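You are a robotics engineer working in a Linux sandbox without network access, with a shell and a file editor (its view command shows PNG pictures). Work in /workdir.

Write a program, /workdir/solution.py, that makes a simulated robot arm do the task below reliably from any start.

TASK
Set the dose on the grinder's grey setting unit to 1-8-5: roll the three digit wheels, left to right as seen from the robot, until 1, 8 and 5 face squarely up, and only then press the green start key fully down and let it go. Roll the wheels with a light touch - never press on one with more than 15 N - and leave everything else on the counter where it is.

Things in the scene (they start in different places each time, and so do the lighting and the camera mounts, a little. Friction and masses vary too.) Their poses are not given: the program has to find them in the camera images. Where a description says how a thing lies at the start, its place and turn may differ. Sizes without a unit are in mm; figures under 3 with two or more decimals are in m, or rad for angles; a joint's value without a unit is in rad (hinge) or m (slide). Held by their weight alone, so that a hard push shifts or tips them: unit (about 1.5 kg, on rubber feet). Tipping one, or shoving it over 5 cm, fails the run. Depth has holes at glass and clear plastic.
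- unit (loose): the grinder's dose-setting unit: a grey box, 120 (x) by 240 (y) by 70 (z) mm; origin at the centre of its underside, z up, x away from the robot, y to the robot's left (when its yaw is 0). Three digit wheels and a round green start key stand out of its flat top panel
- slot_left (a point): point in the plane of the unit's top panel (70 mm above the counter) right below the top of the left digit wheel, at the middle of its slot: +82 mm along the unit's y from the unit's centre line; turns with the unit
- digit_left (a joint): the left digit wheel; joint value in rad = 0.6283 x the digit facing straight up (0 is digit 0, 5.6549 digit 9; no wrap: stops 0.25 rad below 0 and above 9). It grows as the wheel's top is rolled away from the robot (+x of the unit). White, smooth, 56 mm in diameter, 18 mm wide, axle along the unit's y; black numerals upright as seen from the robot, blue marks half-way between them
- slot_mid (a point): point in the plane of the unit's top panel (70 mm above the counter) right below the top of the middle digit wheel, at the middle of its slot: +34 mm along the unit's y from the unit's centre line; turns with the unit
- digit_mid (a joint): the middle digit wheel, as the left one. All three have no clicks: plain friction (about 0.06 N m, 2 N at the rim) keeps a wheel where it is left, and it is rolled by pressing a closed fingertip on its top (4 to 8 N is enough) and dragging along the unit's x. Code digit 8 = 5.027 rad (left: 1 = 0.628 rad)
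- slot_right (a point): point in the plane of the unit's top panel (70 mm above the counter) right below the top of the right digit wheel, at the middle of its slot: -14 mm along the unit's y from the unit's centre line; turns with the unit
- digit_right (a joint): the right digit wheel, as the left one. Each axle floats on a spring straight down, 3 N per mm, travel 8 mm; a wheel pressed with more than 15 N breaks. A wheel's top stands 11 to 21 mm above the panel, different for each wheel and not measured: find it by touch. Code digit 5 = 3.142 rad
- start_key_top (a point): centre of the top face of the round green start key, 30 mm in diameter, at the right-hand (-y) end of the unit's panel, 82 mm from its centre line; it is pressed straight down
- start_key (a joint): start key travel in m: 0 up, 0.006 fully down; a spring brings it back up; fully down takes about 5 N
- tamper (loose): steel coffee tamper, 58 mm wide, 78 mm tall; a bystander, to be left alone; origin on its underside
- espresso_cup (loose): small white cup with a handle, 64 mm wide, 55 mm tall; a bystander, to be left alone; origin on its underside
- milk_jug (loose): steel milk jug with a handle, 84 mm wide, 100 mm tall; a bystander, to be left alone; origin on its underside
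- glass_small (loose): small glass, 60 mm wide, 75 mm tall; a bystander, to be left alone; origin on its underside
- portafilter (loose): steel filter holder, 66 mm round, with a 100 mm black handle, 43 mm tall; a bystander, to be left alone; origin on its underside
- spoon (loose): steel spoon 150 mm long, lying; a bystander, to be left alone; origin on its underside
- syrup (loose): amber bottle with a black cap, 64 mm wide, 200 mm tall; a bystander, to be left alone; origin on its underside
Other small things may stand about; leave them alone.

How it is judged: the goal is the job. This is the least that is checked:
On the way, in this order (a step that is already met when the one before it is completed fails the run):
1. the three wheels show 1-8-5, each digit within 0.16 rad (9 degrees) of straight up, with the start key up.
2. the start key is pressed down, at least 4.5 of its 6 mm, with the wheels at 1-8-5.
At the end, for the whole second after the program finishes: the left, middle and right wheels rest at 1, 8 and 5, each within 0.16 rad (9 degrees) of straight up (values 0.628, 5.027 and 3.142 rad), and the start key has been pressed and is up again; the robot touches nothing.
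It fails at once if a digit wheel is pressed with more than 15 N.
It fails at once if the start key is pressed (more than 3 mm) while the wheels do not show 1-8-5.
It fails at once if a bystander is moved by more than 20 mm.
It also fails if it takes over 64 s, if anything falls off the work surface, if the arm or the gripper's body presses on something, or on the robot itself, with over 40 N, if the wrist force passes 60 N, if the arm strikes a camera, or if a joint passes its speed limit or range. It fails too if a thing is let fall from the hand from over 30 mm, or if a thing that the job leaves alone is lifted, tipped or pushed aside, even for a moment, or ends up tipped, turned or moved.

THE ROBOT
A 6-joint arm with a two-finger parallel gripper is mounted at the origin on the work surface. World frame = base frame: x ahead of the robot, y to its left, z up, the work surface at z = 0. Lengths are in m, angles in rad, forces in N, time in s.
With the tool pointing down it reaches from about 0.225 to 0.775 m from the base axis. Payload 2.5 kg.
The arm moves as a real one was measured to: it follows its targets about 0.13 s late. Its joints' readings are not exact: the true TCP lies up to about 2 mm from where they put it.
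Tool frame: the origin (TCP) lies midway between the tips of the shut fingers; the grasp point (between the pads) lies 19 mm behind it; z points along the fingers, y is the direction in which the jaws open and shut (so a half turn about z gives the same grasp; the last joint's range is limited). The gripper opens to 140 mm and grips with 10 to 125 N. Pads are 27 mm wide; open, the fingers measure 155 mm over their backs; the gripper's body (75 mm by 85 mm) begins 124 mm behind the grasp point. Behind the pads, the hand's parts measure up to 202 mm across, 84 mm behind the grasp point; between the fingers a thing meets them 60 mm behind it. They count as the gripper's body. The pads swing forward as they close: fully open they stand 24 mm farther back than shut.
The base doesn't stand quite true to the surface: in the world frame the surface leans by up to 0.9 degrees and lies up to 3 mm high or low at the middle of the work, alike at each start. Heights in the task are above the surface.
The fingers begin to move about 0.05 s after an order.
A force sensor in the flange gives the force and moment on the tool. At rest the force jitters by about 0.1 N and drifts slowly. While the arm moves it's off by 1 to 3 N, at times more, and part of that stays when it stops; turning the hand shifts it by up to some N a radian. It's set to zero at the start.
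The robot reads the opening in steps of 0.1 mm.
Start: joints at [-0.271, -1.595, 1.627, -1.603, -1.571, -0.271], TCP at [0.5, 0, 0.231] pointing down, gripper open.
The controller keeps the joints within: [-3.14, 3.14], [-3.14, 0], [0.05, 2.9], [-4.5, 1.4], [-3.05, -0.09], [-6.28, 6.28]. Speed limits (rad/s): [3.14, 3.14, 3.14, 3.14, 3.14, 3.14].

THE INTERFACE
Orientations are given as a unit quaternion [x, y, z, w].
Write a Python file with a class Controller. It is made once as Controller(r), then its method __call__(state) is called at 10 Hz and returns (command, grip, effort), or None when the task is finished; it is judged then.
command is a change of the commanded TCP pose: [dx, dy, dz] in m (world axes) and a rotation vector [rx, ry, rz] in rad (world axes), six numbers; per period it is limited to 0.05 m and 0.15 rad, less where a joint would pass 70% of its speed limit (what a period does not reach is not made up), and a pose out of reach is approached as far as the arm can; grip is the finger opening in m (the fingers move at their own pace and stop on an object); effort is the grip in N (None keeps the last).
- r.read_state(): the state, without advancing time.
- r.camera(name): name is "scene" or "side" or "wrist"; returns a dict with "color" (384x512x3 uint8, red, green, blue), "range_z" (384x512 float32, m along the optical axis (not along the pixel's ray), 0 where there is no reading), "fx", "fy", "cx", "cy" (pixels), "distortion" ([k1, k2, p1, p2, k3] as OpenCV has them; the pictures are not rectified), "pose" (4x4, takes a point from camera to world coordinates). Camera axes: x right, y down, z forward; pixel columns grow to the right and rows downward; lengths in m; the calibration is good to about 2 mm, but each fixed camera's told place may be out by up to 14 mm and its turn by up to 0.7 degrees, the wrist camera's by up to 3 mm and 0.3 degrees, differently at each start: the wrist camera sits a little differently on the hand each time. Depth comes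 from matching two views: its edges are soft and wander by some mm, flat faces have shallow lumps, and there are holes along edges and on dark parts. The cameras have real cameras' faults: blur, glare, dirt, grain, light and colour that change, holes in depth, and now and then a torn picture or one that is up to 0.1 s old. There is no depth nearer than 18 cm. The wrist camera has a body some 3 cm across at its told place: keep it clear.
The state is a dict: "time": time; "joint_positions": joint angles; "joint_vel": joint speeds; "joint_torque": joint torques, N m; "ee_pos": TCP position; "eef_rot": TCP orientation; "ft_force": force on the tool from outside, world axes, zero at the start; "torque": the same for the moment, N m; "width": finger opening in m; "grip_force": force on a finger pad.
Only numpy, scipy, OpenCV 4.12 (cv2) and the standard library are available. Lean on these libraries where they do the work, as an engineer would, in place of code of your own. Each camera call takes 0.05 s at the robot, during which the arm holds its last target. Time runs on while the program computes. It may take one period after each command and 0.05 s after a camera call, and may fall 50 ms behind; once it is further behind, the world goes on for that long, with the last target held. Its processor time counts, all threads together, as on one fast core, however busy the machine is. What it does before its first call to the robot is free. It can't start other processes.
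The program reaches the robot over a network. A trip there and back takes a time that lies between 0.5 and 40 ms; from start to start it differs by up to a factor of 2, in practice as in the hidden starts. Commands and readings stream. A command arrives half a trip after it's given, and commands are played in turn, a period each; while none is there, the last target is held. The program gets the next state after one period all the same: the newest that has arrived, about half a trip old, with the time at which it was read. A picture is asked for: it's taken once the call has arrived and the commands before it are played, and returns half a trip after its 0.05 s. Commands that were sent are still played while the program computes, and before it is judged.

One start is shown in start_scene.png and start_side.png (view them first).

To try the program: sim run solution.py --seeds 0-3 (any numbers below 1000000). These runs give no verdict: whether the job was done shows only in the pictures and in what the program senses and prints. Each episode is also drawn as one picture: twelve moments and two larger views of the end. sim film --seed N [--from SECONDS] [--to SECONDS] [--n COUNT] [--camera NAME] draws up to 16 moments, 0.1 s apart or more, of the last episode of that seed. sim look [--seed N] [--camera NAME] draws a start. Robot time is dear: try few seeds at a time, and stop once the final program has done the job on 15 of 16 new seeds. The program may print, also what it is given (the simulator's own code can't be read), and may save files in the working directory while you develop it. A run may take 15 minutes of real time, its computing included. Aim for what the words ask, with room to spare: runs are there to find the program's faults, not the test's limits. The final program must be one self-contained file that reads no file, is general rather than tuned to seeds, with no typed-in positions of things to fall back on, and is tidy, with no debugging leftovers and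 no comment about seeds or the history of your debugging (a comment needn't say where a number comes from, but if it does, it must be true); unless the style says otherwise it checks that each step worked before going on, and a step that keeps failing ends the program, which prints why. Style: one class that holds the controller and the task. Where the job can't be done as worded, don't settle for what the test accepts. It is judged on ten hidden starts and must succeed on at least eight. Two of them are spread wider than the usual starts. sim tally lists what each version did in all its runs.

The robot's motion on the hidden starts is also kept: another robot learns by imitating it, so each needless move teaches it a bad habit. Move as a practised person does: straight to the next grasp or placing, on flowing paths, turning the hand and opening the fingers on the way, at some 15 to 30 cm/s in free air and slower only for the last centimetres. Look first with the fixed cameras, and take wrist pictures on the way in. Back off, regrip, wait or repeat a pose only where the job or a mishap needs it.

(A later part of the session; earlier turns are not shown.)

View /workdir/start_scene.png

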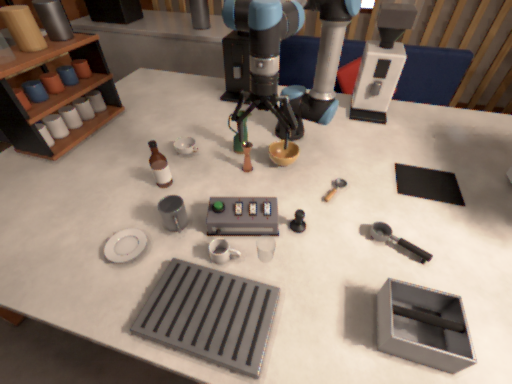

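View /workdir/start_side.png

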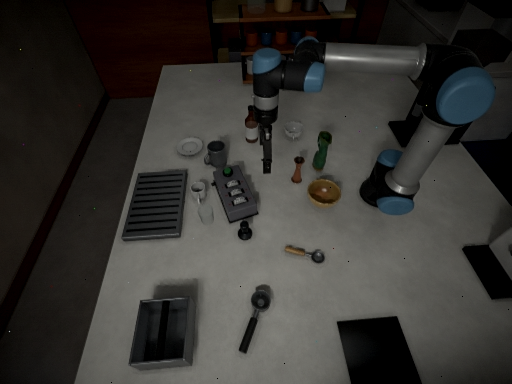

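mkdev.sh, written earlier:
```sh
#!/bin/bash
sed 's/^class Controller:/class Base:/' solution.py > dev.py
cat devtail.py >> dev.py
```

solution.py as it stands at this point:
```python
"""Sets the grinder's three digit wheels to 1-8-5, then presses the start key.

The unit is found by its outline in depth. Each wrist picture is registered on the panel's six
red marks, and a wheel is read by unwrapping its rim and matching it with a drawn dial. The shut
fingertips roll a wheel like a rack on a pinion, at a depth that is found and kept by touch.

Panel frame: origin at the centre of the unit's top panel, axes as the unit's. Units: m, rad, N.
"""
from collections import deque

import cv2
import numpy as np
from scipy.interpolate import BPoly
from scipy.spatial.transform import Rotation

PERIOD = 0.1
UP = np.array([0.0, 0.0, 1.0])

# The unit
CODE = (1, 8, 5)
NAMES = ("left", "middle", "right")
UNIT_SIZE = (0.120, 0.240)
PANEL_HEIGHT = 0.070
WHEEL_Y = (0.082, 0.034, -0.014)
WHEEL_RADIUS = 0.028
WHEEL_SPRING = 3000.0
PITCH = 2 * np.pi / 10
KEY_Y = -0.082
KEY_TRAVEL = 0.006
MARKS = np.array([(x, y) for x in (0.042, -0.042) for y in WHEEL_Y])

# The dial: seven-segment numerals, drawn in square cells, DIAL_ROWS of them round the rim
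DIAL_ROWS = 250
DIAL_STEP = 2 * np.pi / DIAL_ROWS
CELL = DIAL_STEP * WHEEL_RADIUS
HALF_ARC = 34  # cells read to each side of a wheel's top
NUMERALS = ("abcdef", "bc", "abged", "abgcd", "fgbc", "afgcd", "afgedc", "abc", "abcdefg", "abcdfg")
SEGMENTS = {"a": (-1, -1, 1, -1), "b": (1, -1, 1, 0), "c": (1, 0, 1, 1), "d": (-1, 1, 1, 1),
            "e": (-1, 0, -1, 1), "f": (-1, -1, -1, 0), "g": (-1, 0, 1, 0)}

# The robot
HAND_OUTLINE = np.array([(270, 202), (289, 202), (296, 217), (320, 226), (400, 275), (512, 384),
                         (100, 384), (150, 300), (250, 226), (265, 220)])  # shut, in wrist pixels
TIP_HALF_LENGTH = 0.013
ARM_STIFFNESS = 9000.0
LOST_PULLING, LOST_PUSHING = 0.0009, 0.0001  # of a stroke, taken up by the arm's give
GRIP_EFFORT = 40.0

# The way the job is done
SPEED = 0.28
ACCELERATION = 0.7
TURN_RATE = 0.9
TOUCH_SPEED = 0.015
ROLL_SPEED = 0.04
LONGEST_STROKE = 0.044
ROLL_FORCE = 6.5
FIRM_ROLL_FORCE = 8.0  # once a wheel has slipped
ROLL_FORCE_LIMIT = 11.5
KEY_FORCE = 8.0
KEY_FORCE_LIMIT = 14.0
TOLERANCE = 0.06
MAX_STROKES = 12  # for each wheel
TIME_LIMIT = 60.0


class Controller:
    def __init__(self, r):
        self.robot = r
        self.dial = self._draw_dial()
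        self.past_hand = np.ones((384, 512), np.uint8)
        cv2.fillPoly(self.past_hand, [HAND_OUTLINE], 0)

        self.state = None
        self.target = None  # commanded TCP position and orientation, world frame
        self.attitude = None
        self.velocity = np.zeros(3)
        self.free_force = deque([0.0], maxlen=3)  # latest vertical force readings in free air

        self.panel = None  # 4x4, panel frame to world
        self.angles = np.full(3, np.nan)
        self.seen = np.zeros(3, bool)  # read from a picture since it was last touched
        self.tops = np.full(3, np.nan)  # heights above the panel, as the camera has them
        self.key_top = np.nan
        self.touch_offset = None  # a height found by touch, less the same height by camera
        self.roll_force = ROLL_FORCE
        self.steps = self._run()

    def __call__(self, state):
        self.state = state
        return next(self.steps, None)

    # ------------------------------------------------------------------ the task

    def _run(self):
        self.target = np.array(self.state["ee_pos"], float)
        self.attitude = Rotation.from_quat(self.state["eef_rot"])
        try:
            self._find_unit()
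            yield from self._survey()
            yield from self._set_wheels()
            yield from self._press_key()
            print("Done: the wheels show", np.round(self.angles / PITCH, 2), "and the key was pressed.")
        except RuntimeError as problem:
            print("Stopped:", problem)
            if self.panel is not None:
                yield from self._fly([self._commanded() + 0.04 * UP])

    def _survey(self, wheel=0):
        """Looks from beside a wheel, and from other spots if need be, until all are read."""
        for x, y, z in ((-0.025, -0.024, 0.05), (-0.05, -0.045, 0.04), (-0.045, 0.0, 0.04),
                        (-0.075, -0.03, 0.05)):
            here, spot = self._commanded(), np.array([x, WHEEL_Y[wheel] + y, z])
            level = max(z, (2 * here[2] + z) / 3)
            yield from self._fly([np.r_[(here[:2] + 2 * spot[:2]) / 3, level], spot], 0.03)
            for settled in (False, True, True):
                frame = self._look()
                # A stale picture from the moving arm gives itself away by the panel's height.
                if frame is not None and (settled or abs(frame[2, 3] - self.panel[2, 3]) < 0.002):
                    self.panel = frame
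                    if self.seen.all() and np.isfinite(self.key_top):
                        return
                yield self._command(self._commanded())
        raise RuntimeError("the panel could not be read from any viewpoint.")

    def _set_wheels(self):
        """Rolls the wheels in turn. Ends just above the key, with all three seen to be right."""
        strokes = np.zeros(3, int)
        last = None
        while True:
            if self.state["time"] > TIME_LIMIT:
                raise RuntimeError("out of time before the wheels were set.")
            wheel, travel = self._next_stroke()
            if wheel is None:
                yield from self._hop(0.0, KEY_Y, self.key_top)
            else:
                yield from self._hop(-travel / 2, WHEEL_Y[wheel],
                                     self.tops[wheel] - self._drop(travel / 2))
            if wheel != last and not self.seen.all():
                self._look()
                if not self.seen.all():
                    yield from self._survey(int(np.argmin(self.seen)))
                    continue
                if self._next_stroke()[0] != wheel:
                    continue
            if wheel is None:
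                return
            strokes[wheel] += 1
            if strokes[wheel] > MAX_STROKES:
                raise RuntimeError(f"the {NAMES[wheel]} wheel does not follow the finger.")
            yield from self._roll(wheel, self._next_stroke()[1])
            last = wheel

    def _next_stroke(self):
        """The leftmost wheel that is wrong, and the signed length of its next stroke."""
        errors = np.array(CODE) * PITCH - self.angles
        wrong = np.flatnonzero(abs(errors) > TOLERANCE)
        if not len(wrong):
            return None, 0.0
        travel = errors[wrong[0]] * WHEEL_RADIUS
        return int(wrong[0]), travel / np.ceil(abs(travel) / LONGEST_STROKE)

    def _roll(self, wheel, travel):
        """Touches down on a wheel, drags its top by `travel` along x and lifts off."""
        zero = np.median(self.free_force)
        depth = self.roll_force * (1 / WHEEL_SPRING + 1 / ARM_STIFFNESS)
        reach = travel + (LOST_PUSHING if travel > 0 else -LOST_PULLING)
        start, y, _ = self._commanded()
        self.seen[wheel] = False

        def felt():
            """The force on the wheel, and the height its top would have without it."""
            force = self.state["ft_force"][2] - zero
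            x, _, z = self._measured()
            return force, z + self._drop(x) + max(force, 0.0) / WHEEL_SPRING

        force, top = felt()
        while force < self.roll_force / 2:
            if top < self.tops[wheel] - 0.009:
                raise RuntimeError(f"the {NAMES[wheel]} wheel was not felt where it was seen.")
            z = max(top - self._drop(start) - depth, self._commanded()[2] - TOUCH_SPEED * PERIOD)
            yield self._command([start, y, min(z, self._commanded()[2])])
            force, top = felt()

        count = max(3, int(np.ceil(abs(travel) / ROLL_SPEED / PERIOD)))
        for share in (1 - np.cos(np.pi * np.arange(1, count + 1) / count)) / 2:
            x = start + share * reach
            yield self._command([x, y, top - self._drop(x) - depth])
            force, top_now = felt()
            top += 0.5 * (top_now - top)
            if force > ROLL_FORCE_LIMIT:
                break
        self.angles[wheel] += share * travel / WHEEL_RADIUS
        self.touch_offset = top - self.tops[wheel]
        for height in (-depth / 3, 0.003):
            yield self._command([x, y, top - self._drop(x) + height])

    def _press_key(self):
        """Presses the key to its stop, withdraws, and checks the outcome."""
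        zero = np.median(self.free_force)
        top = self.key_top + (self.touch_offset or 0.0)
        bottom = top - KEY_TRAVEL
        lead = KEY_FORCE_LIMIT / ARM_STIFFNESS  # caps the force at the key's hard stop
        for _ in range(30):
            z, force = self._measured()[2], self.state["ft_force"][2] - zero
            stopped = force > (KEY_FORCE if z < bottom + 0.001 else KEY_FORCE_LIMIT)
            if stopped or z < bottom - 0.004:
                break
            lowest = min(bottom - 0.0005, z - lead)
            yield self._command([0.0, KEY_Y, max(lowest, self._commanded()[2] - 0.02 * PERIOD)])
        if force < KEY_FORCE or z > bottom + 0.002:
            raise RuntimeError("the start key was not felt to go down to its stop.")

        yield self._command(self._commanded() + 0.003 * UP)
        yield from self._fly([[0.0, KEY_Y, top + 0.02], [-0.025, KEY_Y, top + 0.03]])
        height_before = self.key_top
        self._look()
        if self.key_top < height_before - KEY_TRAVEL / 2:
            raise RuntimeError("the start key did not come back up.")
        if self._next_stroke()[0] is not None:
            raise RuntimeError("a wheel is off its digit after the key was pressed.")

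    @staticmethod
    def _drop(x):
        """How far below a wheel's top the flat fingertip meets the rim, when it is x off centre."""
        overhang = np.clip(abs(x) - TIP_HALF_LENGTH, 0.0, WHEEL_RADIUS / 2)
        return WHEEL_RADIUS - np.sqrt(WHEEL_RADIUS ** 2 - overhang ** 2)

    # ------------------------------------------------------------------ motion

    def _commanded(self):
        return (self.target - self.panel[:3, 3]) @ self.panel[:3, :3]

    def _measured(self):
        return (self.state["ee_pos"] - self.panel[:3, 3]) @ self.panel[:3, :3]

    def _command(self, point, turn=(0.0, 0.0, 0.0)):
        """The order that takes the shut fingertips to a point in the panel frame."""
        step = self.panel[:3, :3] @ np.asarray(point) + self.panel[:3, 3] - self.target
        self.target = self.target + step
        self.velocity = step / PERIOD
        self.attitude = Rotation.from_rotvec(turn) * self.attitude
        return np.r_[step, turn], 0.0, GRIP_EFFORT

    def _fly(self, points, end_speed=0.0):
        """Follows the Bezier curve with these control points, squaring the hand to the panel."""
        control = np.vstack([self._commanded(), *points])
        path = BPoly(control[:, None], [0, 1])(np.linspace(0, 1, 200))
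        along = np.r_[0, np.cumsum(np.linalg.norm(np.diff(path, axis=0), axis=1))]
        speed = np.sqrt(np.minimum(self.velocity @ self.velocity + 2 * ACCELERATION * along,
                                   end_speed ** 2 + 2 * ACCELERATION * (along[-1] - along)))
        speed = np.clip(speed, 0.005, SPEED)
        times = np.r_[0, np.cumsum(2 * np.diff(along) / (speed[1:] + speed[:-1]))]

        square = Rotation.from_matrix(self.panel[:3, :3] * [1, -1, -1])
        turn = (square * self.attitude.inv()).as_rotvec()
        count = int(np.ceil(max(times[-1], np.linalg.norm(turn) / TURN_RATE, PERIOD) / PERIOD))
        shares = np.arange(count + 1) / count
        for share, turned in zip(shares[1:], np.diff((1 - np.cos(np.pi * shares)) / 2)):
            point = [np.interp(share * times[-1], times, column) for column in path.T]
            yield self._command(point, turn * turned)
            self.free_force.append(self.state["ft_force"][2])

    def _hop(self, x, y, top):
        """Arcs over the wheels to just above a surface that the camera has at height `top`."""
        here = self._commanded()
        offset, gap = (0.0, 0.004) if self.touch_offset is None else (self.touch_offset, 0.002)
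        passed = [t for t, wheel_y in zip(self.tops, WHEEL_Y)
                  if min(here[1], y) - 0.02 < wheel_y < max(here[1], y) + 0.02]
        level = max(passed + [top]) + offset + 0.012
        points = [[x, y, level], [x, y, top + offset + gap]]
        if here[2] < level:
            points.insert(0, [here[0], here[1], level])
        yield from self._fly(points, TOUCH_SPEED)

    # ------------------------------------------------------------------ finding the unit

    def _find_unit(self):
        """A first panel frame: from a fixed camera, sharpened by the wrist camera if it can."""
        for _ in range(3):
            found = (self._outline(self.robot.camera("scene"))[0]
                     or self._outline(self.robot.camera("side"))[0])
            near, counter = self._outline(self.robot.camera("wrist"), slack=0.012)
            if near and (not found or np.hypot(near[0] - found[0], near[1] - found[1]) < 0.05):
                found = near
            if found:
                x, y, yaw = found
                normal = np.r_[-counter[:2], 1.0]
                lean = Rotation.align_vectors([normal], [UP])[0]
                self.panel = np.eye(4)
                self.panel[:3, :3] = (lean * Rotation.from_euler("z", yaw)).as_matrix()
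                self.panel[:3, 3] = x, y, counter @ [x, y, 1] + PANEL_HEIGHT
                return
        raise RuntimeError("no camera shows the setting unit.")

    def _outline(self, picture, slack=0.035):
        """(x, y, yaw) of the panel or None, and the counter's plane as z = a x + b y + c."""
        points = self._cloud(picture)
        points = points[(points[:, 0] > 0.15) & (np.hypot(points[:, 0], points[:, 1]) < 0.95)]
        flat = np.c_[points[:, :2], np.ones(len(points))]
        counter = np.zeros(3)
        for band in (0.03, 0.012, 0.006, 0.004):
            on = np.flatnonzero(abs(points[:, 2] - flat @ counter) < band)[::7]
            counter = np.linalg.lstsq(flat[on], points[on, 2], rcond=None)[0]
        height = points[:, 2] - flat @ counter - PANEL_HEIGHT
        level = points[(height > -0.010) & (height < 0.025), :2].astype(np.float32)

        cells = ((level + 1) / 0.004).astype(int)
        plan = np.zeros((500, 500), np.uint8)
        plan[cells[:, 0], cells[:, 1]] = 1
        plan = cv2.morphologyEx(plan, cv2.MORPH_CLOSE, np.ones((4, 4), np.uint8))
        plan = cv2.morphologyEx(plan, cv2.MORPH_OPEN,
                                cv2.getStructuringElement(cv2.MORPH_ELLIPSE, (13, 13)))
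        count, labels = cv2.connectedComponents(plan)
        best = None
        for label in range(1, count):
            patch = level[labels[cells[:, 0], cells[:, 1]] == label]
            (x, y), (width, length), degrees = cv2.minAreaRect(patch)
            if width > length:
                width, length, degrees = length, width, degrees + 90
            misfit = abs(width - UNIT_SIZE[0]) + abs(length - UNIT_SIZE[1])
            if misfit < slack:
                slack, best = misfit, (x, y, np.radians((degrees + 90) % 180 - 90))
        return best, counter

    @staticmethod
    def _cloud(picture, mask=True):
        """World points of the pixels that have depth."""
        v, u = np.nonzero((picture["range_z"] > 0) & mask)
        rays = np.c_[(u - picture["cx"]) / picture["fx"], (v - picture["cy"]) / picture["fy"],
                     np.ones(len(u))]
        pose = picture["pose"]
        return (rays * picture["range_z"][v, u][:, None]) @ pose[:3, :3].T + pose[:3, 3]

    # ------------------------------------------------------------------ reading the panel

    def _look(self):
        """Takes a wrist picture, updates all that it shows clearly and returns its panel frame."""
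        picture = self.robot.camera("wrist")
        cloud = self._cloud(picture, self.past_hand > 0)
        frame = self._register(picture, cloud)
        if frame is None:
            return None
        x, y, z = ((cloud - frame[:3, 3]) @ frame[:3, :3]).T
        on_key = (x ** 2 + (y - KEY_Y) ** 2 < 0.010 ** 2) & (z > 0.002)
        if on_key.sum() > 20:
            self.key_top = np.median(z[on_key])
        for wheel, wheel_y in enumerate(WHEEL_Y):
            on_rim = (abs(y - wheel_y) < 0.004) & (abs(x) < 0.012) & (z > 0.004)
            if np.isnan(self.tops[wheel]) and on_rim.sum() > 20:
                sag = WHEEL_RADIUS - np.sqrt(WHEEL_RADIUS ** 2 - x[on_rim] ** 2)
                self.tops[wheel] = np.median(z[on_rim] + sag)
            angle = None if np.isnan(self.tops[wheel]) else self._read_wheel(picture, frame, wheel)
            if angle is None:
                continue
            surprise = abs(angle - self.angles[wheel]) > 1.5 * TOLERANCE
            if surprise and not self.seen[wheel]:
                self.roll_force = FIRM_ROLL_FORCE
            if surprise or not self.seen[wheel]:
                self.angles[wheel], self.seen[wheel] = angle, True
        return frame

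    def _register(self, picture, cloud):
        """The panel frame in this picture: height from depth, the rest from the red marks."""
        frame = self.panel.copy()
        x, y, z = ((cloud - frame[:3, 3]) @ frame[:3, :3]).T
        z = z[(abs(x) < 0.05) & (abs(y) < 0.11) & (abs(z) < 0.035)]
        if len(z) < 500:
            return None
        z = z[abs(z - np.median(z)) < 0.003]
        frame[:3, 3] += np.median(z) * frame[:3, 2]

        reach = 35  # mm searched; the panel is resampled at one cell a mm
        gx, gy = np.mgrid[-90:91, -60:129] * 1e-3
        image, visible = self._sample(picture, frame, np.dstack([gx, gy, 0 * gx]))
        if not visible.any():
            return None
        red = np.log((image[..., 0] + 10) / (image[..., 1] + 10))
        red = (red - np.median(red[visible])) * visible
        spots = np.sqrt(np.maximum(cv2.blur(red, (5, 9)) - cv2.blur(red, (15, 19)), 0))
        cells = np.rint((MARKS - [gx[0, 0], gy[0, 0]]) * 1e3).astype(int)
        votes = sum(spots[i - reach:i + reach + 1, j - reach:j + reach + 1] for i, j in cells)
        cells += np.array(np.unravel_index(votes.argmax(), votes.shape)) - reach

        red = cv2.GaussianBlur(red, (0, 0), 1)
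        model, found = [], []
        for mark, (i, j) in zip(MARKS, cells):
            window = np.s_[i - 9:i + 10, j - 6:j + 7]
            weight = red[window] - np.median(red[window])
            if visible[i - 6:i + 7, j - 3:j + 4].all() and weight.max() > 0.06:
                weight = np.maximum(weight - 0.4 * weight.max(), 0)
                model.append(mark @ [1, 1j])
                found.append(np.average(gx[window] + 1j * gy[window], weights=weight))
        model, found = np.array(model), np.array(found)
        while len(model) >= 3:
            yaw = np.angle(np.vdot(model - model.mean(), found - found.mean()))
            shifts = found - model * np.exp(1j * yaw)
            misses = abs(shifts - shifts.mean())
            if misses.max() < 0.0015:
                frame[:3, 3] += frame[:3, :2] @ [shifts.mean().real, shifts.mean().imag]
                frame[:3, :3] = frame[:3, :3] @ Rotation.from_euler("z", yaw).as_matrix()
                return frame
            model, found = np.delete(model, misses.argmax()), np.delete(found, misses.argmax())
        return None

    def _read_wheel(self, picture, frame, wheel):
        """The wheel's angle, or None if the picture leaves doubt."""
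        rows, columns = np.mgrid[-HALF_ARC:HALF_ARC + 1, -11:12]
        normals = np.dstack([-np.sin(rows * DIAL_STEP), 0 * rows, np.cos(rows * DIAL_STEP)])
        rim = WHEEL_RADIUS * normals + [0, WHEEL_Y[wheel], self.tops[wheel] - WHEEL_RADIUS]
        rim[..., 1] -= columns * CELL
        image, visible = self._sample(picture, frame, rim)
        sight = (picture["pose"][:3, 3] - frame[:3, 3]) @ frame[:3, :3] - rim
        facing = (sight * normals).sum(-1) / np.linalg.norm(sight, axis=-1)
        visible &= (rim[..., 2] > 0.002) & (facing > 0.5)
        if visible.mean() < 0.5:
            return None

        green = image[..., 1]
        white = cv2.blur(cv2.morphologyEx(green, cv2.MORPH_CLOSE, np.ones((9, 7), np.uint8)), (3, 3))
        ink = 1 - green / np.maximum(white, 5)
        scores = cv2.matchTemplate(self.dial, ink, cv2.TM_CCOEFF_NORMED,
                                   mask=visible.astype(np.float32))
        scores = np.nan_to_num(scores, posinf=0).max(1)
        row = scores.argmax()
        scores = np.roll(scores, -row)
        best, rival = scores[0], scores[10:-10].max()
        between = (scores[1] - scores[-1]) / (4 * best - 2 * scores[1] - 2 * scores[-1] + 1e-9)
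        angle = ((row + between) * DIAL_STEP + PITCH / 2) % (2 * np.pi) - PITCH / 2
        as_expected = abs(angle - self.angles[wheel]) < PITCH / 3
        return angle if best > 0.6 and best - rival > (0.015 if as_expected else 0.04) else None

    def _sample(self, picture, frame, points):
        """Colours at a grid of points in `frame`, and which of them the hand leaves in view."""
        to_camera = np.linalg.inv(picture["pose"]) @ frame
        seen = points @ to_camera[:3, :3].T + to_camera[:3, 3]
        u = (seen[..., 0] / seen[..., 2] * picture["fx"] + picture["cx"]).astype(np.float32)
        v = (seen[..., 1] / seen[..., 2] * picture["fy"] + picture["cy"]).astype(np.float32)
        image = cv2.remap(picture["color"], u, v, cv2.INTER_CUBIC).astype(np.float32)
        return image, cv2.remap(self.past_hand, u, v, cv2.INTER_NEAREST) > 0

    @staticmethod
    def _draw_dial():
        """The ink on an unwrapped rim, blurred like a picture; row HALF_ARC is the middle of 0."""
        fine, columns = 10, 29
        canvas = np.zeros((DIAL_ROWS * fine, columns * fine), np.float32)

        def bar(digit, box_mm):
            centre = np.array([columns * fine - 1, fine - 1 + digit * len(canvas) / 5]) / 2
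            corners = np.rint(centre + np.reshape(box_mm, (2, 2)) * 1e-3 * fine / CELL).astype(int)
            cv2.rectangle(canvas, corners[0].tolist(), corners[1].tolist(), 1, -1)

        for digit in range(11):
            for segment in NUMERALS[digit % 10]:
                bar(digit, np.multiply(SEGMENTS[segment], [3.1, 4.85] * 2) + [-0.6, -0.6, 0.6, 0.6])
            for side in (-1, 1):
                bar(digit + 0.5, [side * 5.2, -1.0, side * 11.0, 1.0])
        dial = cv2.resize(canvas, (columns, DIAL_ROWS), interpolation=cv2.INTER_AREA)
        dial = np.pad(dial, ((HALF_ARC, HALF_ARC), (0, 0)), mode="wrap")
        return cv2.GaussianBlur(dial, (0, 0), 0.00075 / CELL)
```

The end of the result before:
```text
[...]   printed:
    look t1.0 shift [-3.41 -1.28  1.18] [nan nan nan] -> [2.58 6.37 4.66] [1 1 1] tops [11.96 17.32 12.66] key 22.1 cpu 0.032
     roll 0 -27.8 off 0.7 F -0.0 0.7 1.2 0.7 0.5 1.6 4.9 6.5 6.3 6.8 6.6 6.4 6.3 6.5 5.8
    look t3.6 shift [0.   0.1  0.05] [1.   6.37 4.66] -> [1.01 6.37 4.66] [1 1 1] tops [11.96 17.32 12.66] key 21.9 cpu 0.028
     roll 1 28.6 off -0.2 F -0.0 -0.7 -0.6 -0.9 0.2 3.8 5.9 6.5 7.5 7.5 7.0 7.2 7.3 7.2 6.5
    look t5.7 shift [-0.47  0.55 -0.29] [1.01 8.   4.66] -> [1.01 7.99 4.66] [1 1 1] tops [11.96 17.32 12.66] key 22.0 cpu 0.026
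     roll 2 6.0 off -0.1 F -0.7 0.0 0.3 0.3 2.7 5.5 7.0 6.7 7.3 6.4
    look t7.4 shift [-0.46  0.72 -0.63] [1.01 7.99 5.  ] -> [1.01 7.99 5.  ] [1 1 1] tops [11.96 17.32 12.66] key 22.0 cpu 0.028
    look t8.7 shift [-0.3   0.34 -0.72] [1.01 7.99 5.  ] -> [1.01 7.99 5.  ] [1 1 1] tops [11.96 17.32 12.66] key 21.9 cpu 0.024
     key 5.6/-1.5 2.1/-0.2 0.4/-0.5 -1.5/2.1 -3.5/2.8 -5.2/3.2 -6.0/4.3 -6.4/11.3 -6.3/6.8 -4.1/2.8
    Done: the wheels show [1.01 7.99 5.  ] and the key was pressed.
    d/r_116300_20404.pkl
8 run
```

```bash
cd /workdir; cat > stress.py <<'E'
import pickle,glob,numpy as np,cv2,re
from scipy.spatial.transform import Rotation as R
src=open('solution.py').read().replace("        as_expected =","        self.q=(best,best-rival,visible.mean())\n        as_expected =").replace("            if np.isnan(self.tops[wheel]) and","            self.n.append(on_rim.sum())\n            if np.isnan(self.tops[wheel]) and")
ns={};exec(src,ns);C=ns['Controller'];rng=np.random.default_rng(0)
class Rb:
    def camera(s,n): return s.c
rb=Rb();c=C(rb)
def look(pic,T):
    rb.c=pic;c.panel=T.copy();c.tops[:]=np.nan;c.angles[:]=np.nan;c.seen[:]=False;c.n=[]
    return c._look(),c.angles.copy()
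def tear(im):
    im=im.copy();r=rng.integers(140,215);im[r:]=np.roll(im[r:],rng.choice([-8,-4,-2,2,4,8]),1);return im
def glare(im):
    v,u=np.mgrid[:384,:512];a=np.exp(-((u-rng.uniform(220,330))**2+(v-rng.uniform(150,200))**2)/2/15**2)[...,None]*.9;return im*(1-a)+rng.choice([0,255])*a
deg={'none':lambda i:i,'blur1':lambda i:cv2.GaussianBlur(i,(0,0),1),'blur1.5':lambda i:cv2.GaussianBlur(i,(0,0),1.5),'dark':lambda i:i*.35+rng.normal(0,3,i.shape),'bright':lambda i:i*2.2,'tear':tear,'spot':glare}
res={k:[0,0,0,0] for k in deg};pert=[0,0,0];Q=[];N=[]
for f in glob.glob('d/r_*'):
    P=[p for p in pickle.load(open(f,'rb'))['pics'] if p[0]=='wrist' and p[3] is not None]
    for k,(n,pic,st,T,*_) in enumerate(P):
        F,a=look(pic,T)
        if F is None: print('noreg',f,k);continue
        if k==0:
            N+=c.n
            for j in range(15):
                D=np.eye(4);D[:3,:3]=R.from_euler('z',rng.uniform(-.08,.08)).as_matrix();D[:2,3]=rng.uniform(-.028,.028,2)
                G,b=look(pic,F@D); pert[0 if G is None else 1 if np.linalg.norm(G[:3,3]-F[:3,3])<.0015 else 2]+=1
            look(pic,T)
        for w in range(3):
            if np.isfinite(a[w]): c._read_wheel(pic,F,w);Q.append(c.q)
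        for nm,g in deg.items():
            G,b=look(dict(pic,color=np.clip(g(pic['color'].astype('f4')),0,255).astype('u1')),T)
            for w in np.flatnonzero(np.isfinite(a)):
                e=abs(b[w]-a[w]);res[nm][0 if np.isnan(e) else 1 if e<.04 else 2 if e<.2 else 3]+=1
print('unread/ok/off/wrong',res);print('perturbed none/ok/wrong',pert);print(np.percentile(Q,[0,5,50],axis=0),sorted(N)[:8])
E
python3 stress.py
./mkdev.sh; sed -e 's/^CODE = .*/CODE = (-1, 10, 5)/' dev.py > t1.py; cat >> t1.py <<'E'
    def _set_wheels(s):
        for w in (0,1):
            while True:
                ww,t=s._next_stroke()
                if ww!=w: break
                yield from s._hop(-t/2,WHEEL_Y[w],s.tops[w]-s._drop(t/2)); yield from s._roll(w,t)
        s.angles[:]=np.nan; s.seen[:]=False
        yield from s._survey(1)
        raise RuntimeError('end stop test')
E
sim run t1.py --seeds 20-21 | grep -v drawn
cp dev.py t2.py; cat >> t2.py <<'E'
    n=0
    def _outline(s,p,slack=.035):
        o,c=super()._outline(p,slack); return (None if slack<.02 else o),c
    def _read_wheel(s,p,f,w):
        return None if len(s.pics) in (3,4,5,8) else super()._read_wheel(p,f,w)
    def _survey(s,w=0):
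        yield from super()._survey(w)
        s.n+=1
        if s.n==1: s.roll_force=2.0
E
sim run t2.py --seeds 22-23 | grep -v drawn
```

```text
unread/ok/off/wrong {'none': [0, 164, 0, 0], 'blur1': [119, 45, 0, 0], 'blur1.5': [164, 0, 0, 0], 'dark': [1, 159, 4, 0], 'bright': [18, 146, 0, 0], 'tear': [70, 87, 6, 1], 'spot': [9, 155, 0, 0]}
perturbed none/ok/wrong [0, 180, 0]
[[0.78142977 0.04980928 0.50724638]
 [0.84933843 0.07037815 0.84057971]
 [0.89648673 0.10772535 0.90705734]] [np.int64(48), np.int64(76), np.int64(79), np.int64(80), np.int64(80), np.int64(81), np.int64(81), np.int64(82)]
seed 20: ran (12.41 s)
  peaks (forces smoothed over 0.04 s; joint_speed as a share of its limit): {'wrist_N': 13.07, 'joint_speed': 0.2}
  printed:
    look t1.2 shift [-3.14 -2.03 -0.31] [nan nan nan] -> [2.97 5.77 5.93] [1 1 1] tops [17.44 18.51 12.03] key 21.5 cpu 0.028
     roll 0 -34.9 off -3.1 F 0.4 -0.2 0.2 0.4 0.4 0.7 0.4 0.6 1.8 3.8 6.0 6.5 7.3 7.8 7.1 6.7 6.8 6.5 6.5 6.1
     roll 0 -34.9 off -3.1 F 0.3 -0.6 0.3 0.5 1.6 4.2 5.8 6.1 7.0 6.8 6.9 6.8 6.1 6.2 6.5 5.1
     roll 1 37.2 off -4.3 F -1.2 -1.4 -1.2 -1.4 0.6 3.4 5.7 7.5 7.2 6.5 6.5 7.4 6.6 6.7 7.1 6.1 5.0
     roll 1 37.2 off -3.9 F -0.7 -1.0 -0.4 1.3 3.8 5.7 6.6 7.2 8.0 7.0 7.2 6.7 8.1 8.7 8.0 6.8
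    look t10.7 shift [-0.11 -0.16  0.09] [nan nan nan] -> [-0.4   9.41  5.94] [1 1 1] tops [17.44 18.51 12.03] key 21.5 cpu 0.028
    Stopped: end stop test
    d/r_117976_17263.pkl
seed 21: ran (13.01 s)
  peaks (forces smoothed over 0.04 s; joint_speed as a share of its limit): {'wrist_N': 11.05, 'joint_speed': 0.15}
  printed:
    look t1.2 shift [-3.06  0.34  0.8 ] [nan nan nan] -> [4.   5.49 5.23] [1 1 1] tops [14.38 12.43 11.69] key 21.7 cpu 0.028
     roll 0 -43.9 off -2.5 F -0.0 -1.2 -0.6 0.0 0.3 0.7 0.3 0.6 1.7 4.1 5.2 4.7 5.7 7.0 8.6 8.4 7.4 6.3 7.0 8.0 8.4 7.5
     roll 0 -43.9 off -2.8 F -0.0 -1.2 -1.0 -1.2 -0.8 2.3 4.2 5.1 4.7 5.6 7.8 8.3 7.9 6.7 6.3 6.9 6.3 7.7 6.5
     roll 1 39.7 off -3.4 F -0.0 -0.9 -0.4 0.5 3.4 5.5 6.2 7.1 6.9 7.3 7.4 6.0 6.7 5.7 5.3 4.7
     roll 1 39.7 off -3.1 F 0.1 -0.5 0.5 2.3 4.6 6.2 7.2 6.7 6.2 5.9 6.5 7.3 8.0 8.1 6.8 5.2
    look t11.2 shift [-0.25 -0.13 -0.19] [nan nan nan] -> [-0.39  9.41  5.24] [1 1 1] tops [14.38 12.43 11.69] key 21.6 cpu 0.032
    Stopped: end stop test
    d/r_116814_16596.pkl
2 run
seed 22: ran (15.82 s)
  peaks (forces smoothed over 0.04 s; joint_speed as a share of its limit): {'wrist_N': 13.53, 'joint_speed': 0.17}
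  printed:
    look t1.1 shift [  5.58 -14.94   1.41] [nan nan nan] -> [nan nan nan] [0 0 0] tops [17.95 14.95 11.08] key 21.7 cpu 0.016
    look t1.3 shift [ 0.05 -0.33  0.22] [nan nan nan] -> [nan nan nan] [0 0 0] tops [17.95 14.95 11.08] key 21.7 cpu 0.012
    look t1.4 shift [0.06 0.01 0.  ] [nan nan nan] -> [nan nan nan] [0 0 0] tops [17.95 14.95 11.08] key 21.6 cpu 0.012
    look t2.1 shift [-0.03  0.48 -0.02] [nan nan nan] -> [2.64 5.95 6.71] [1 1 1] tops [17.95 14.95 11.08] key 21.8 cpu 0.028
     roll 0 -28.8 off 1.5 F -1.1 -0.2 0.2 0.1 0.1 0.3 0.4 0.2 0.0 0.8 1.4 1.2 1.7 2.2 2.3 2.1 1.8 1.1 1.4 0.8
    look t5.2 shift [-0.24 -0.08  0.08] [1.   5.95 6.71] -> [2.65 5.95 6.71] [1 1 1] tops [17.95 14.95 11.08] key 21.7 cpu 0.024
     roll 0 -28.9 off 0.9 F 0.7 -0.8 -0.0 -0.1 1.8 4.6 7.3 7.4 8.3 7.2 7.3 7.8 6.9 8.0 6.7
    look t7.9 shift [-0.28  0.12  0.07] [1.   5.95 6.71] -> [1.   5.95 6.71] [0 1 1] tops [17.95 14.95 11.08] key 21.7 cpu 0.016
    look t8.3 shift [-0.14 -0.19 -0.1 ] [1.   5.95 6.71] -> [1.01 5.95 6.71] [1 1 1] tops [17.95 14.95 11.08] key 21.8 cpu 0.028
     roll 1 36.1 off 1.0 F -0.8 -0.3 -0.1 0.3 3.6 5.8 7.7 8.9 9.1 8.5 8.8 8.9 8.6 9.0 8.6 8.3 6.9
    look t11.0 shift [-0.88  0.74 -0.1 ] [1.01 8.   6.71] -> [1.01 8.04 6.71] [1 1 1] tops [17.95 14.95 11.08] key 21.7 cpu 0.024
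     roll 2 -30.0 off 1.3 F -0.7 0.1 0.3 0.5 3.7 6.3 7.7 7.4 7.8 9.1 8.0 7.7 7.8 7.5 7.0
    look t13.1 shift [-0.95  1.25 -0.3 ] [1.01 8.04 5.  ] -> [1.01 8.04 5.02] [1 1 1] tops [17.95 14.95 11.08] key 21.7 cpu 0.028
    look t14.5 shift [-0.36  1.25 -0.45] [1.01 8.04 5.02] -> [1.01 8.04 5.02] [1 1 1] tops [17.95 14.95 11.08] key 21.9 cpu 0.024
     key 5.3/-0.8 1.8/0.4 0.0/0.5 -1.8/1.8 -3.7/3.7 -5.4/4.8 -6.2/5.1 -6.4/11.5 -6.3/7.4 -4.3/2.9
    Done: the wheels show [1.01 8.04 5.02] and the key was pressed.
    d/r_117776_20921.pkl
seed 23: ran (19.67 s)
  peaks (forces smoothed over 0.04 s; joint_speed as a share of its limit): {'wrist_N': 19.31, 'joint_speed': 0.16}
  printed:
    look t1.4 shift [  5.03 -10.55   0.74] [nan nan nan] -> [nan nan nan] [0 0 0] tops [12.87 12.3  15.63] key 21.6 cpu 0.016
    look t1.6 shift [ 0.1  -0.08  0.14] [nan nan nan] -> [nan nan nan] [0 0 0] tops [12.87 12.3  15.63] key 21.6 cpu 0.012
    look t1.7 shift [-0.12  0.02  0.01] [nan nan nan] -> [nan nan nan] [0 0 0] tops [12.87 12.3  15.63] key 21.7 cpu 0.012
    look t2.4 shift [ 0.08 -0.35 -0.06] [nan nan nan] -> [3.81 6.3  4.98] [1 1 1] tops [12.87 12.3  15.63] key 21.5 cpu 0.028
     roll 0 -24.7 off -3.7 F -0.1 -0.1 0.3 0.4 0.6 0.5 0.7 0.7 0.9 0.4 0.5 0.9 0.6 0.6 0.6 0.7 0.4 0.7 0.8 0.6 0.9 0.6 0.1 0.4 0.2 0.3 -0.1 1.2 1.8 1.8 2.2 1.6 1.6 1.6 2.1 1.8
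     roll 0 -24.7 off -4.1 F -0.2 -0.7 -0.3 -0.4 -0.4 -0.0 -0.3 -0.1 0.4 1.3 1.6 1.3 1.1 1.5 1.5 1.3 1.3 1.6
    look t9.3 shift [-0.27  0.26 -0.11] [1.   6.3  4.98] -> [3.75 6.3  4.98] [1 1 1] tops [12.87 12.3  15.63] key 21.3 cpu 0.024
     roll 0 -24.1 off -4.2 F -0.2 -0.7 -0.2 0.0 3.0 6.1 8.4 8.8 7.5 7.3 7.0 7.6 8.3 8.0
     roll 0 -24.1 off -4.4 F 0.1 -0.4 0.3 -0.5 2.5 6.2 7.7 8.0 7.7 7.5 8.3 7.2 7.3 6.4
    look t13.7 shift [-0.16  0.13 -0.14] [1.   6.3  4.98] -> [1.   6.3  4.98] [0 1 1] tops [12.87 12.3  15.63] key 21.5 cpu 0.016
    look t14.2 shift [-0.26  0.31 -0.03] [1.   6.3  4.98] -> [1.03 6.3  4.98] [1 1 1] tops [12.87 12.3  15.63] key 21.6 cpu 0.028
     roll 1 29.9 off -4.7 F -2.0 -0.3 -0.2 -0.3 2.3 5.8 8.2 9.2 8.4 8.5 8.6 9.1 9.3 7.9 7.2
    look t17.1 shift [ 0.1  -0.11 -0.29] [1.03 8.   4.98] -> [1.03 8.01 4.98] [1 1 1] tops [12.87 12.3  15.63] key 21.6 cpu 0.028
    look t18.3 shift [ 0.25 -0.34 -0.3 ] [1.03 8.01 4.98] -> [1.03 8.01 4.98] [1 1 1] tops [12.87 12.3  15.63] key 21.6 cpu 0.028
     key 5.0/-0.0 2.0/-0.6 0.3/1.5 -1.6/2.3 -3.5/3.2 -5.3/4.8 -5.7/17.3 -5.5/9.4 -3.4/2.4
    Done: the wheels show [1.03 8.01 4.98] and the key was pressed.
    d/r_117152_19413.pkl
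2 run
```

```bash
cd /workdir; python3 - <<'E'
s=open('solution.py').read()
def rep(a,b):
    global s
    assert s.count(a)==1,a
    s=s.replace(a,b)
rep("self.dial = self._draw_dial()","self.dials = [self._draw_dial(blur) for blur in DIAL_BLURS]")
rep("HALF_ARC = 34","DIAL_BLURS = (0.0007, 0.0011, 0.0016)  # for sharp to soft pictures\nHALF_ARC = 34")
rep("def _draw_dial():","def _draw_dial(blur):")
rep("0.00075 / CELL","blur / CELL")
rep('''        scores = cv2.matchTemplate(self.dial, ink, cv2.TM_CCOEFF_NORMED,
                                   mask=visible.astype(np.float32))
        scores = np.nan_to_num(scores, posinf=0).max(1)
''','''        matches = (cv2.matchTemplate(dial, ink, cv2.TM_CCOEFF_NORMED, mask=visible.astype(np.float32))
                   for dial in self.dials)
        scores = max((np.nan_to_num(match, posinf=0).max(1) for match in matches), key=np.max)
''')
rep('''        return angle if best > 0.6 and best - rival > (0.015 if as_expected else 0.04) else None
''','''        clear = 1 - rival > (1.05 if as_expected else 1.15) * (1 - best)
        return angle if best > 0.6 and clear else None
''')
rep('''            surprise = abs(angle - self.angles[wheel]) > 1.5 * TOLERANCE
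            if surprise and not self.seen[wheel]:
                self.roll_force = FIRM_ROLL_FORCE
            if surprise or not self.seen[wheel]:
                self.angles[wheel], self.seen[wheel] = angle, True
''','''            surprise = abs(angle - self.angles[wheel]) > 1.5 * TOLERANCE
            if not self.seen[wheel]:
                self.angles[wheel], self.seen[wheel] = angle, True
                if surprise:
                    self.roll_force = FIRM_ROLL_FORCE
            elif surprise:  # two pictures disagree: a third has to decide
                self.angles[wheel], self.seen[wheel] = angle, False
''')
open('solution.py','w').write(s)
E
sed -i "s/^deg={/deg={'blur.6':lambda i:cv2.GaussianBlur(i,(0,0),.6),/" stress.py
python3 stress.py
cat >> stress.py <<'E'
for sg in (1,1.5):
  o=[];nr=0
  for f in glob.glob('d/r_*'):
    n,pic,st,T,*_=[p for p in pickle.load(open(f,'rb'))['pics'] if p[0]=='wrist' and p[3] is not None][0]
    pb=dict(pic,color=cv2.GaussianBlur(pic['color'],(0,0),sg));F,a=look(pb,T)
    if F is None: nr+=1;continue
    for w in range(3): c._read_wheel(pb,F,w);o.append(c.q)
  print(sg,nr,np.percentile(o,[0,10,50],axis=0))
E
python3 stress.py | tail -6
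```

```text
unread/ok/off/wrong {'blur.6': [2, 226, 0, 0], 'none': [0, 228, 0, 0], 'blur1': [158, 70, 0, 0], 'blur1.5': [228, 0, 0, 0], 'dark': [0, 222, 6, 0], 'bright': [38, 190, 0, 0], 'tear': [108, 111, 8, 1], 'spot': [8, 220, 0, 0]}
perturbed none/ok/wrong [0, 240, 0]
[[0.77866572 0.02982253 0.50724638]
 [0.84639911 0.07230262 0.83689351]
 [0.89482635 0.10778046 0.91304348]] [np.int64(48), np.int64(72), np.int64(73), np.int64(76), np.int64(79), np.int64(79), np.int64(80), np.int64(80)]
1 0 [[0.35556242 0.00350752 0.89035917]
 [0.40207388 0.02271608 0.93566478]
 [0.50290367 0.06935711 0.95652174]]
1.5 0 [[0.09955141 0.00217423 0.89035917]
 [0.12792443 0.00401338 0.93623188]
 [0.19445104 0.02043158 0.95652174]]
```

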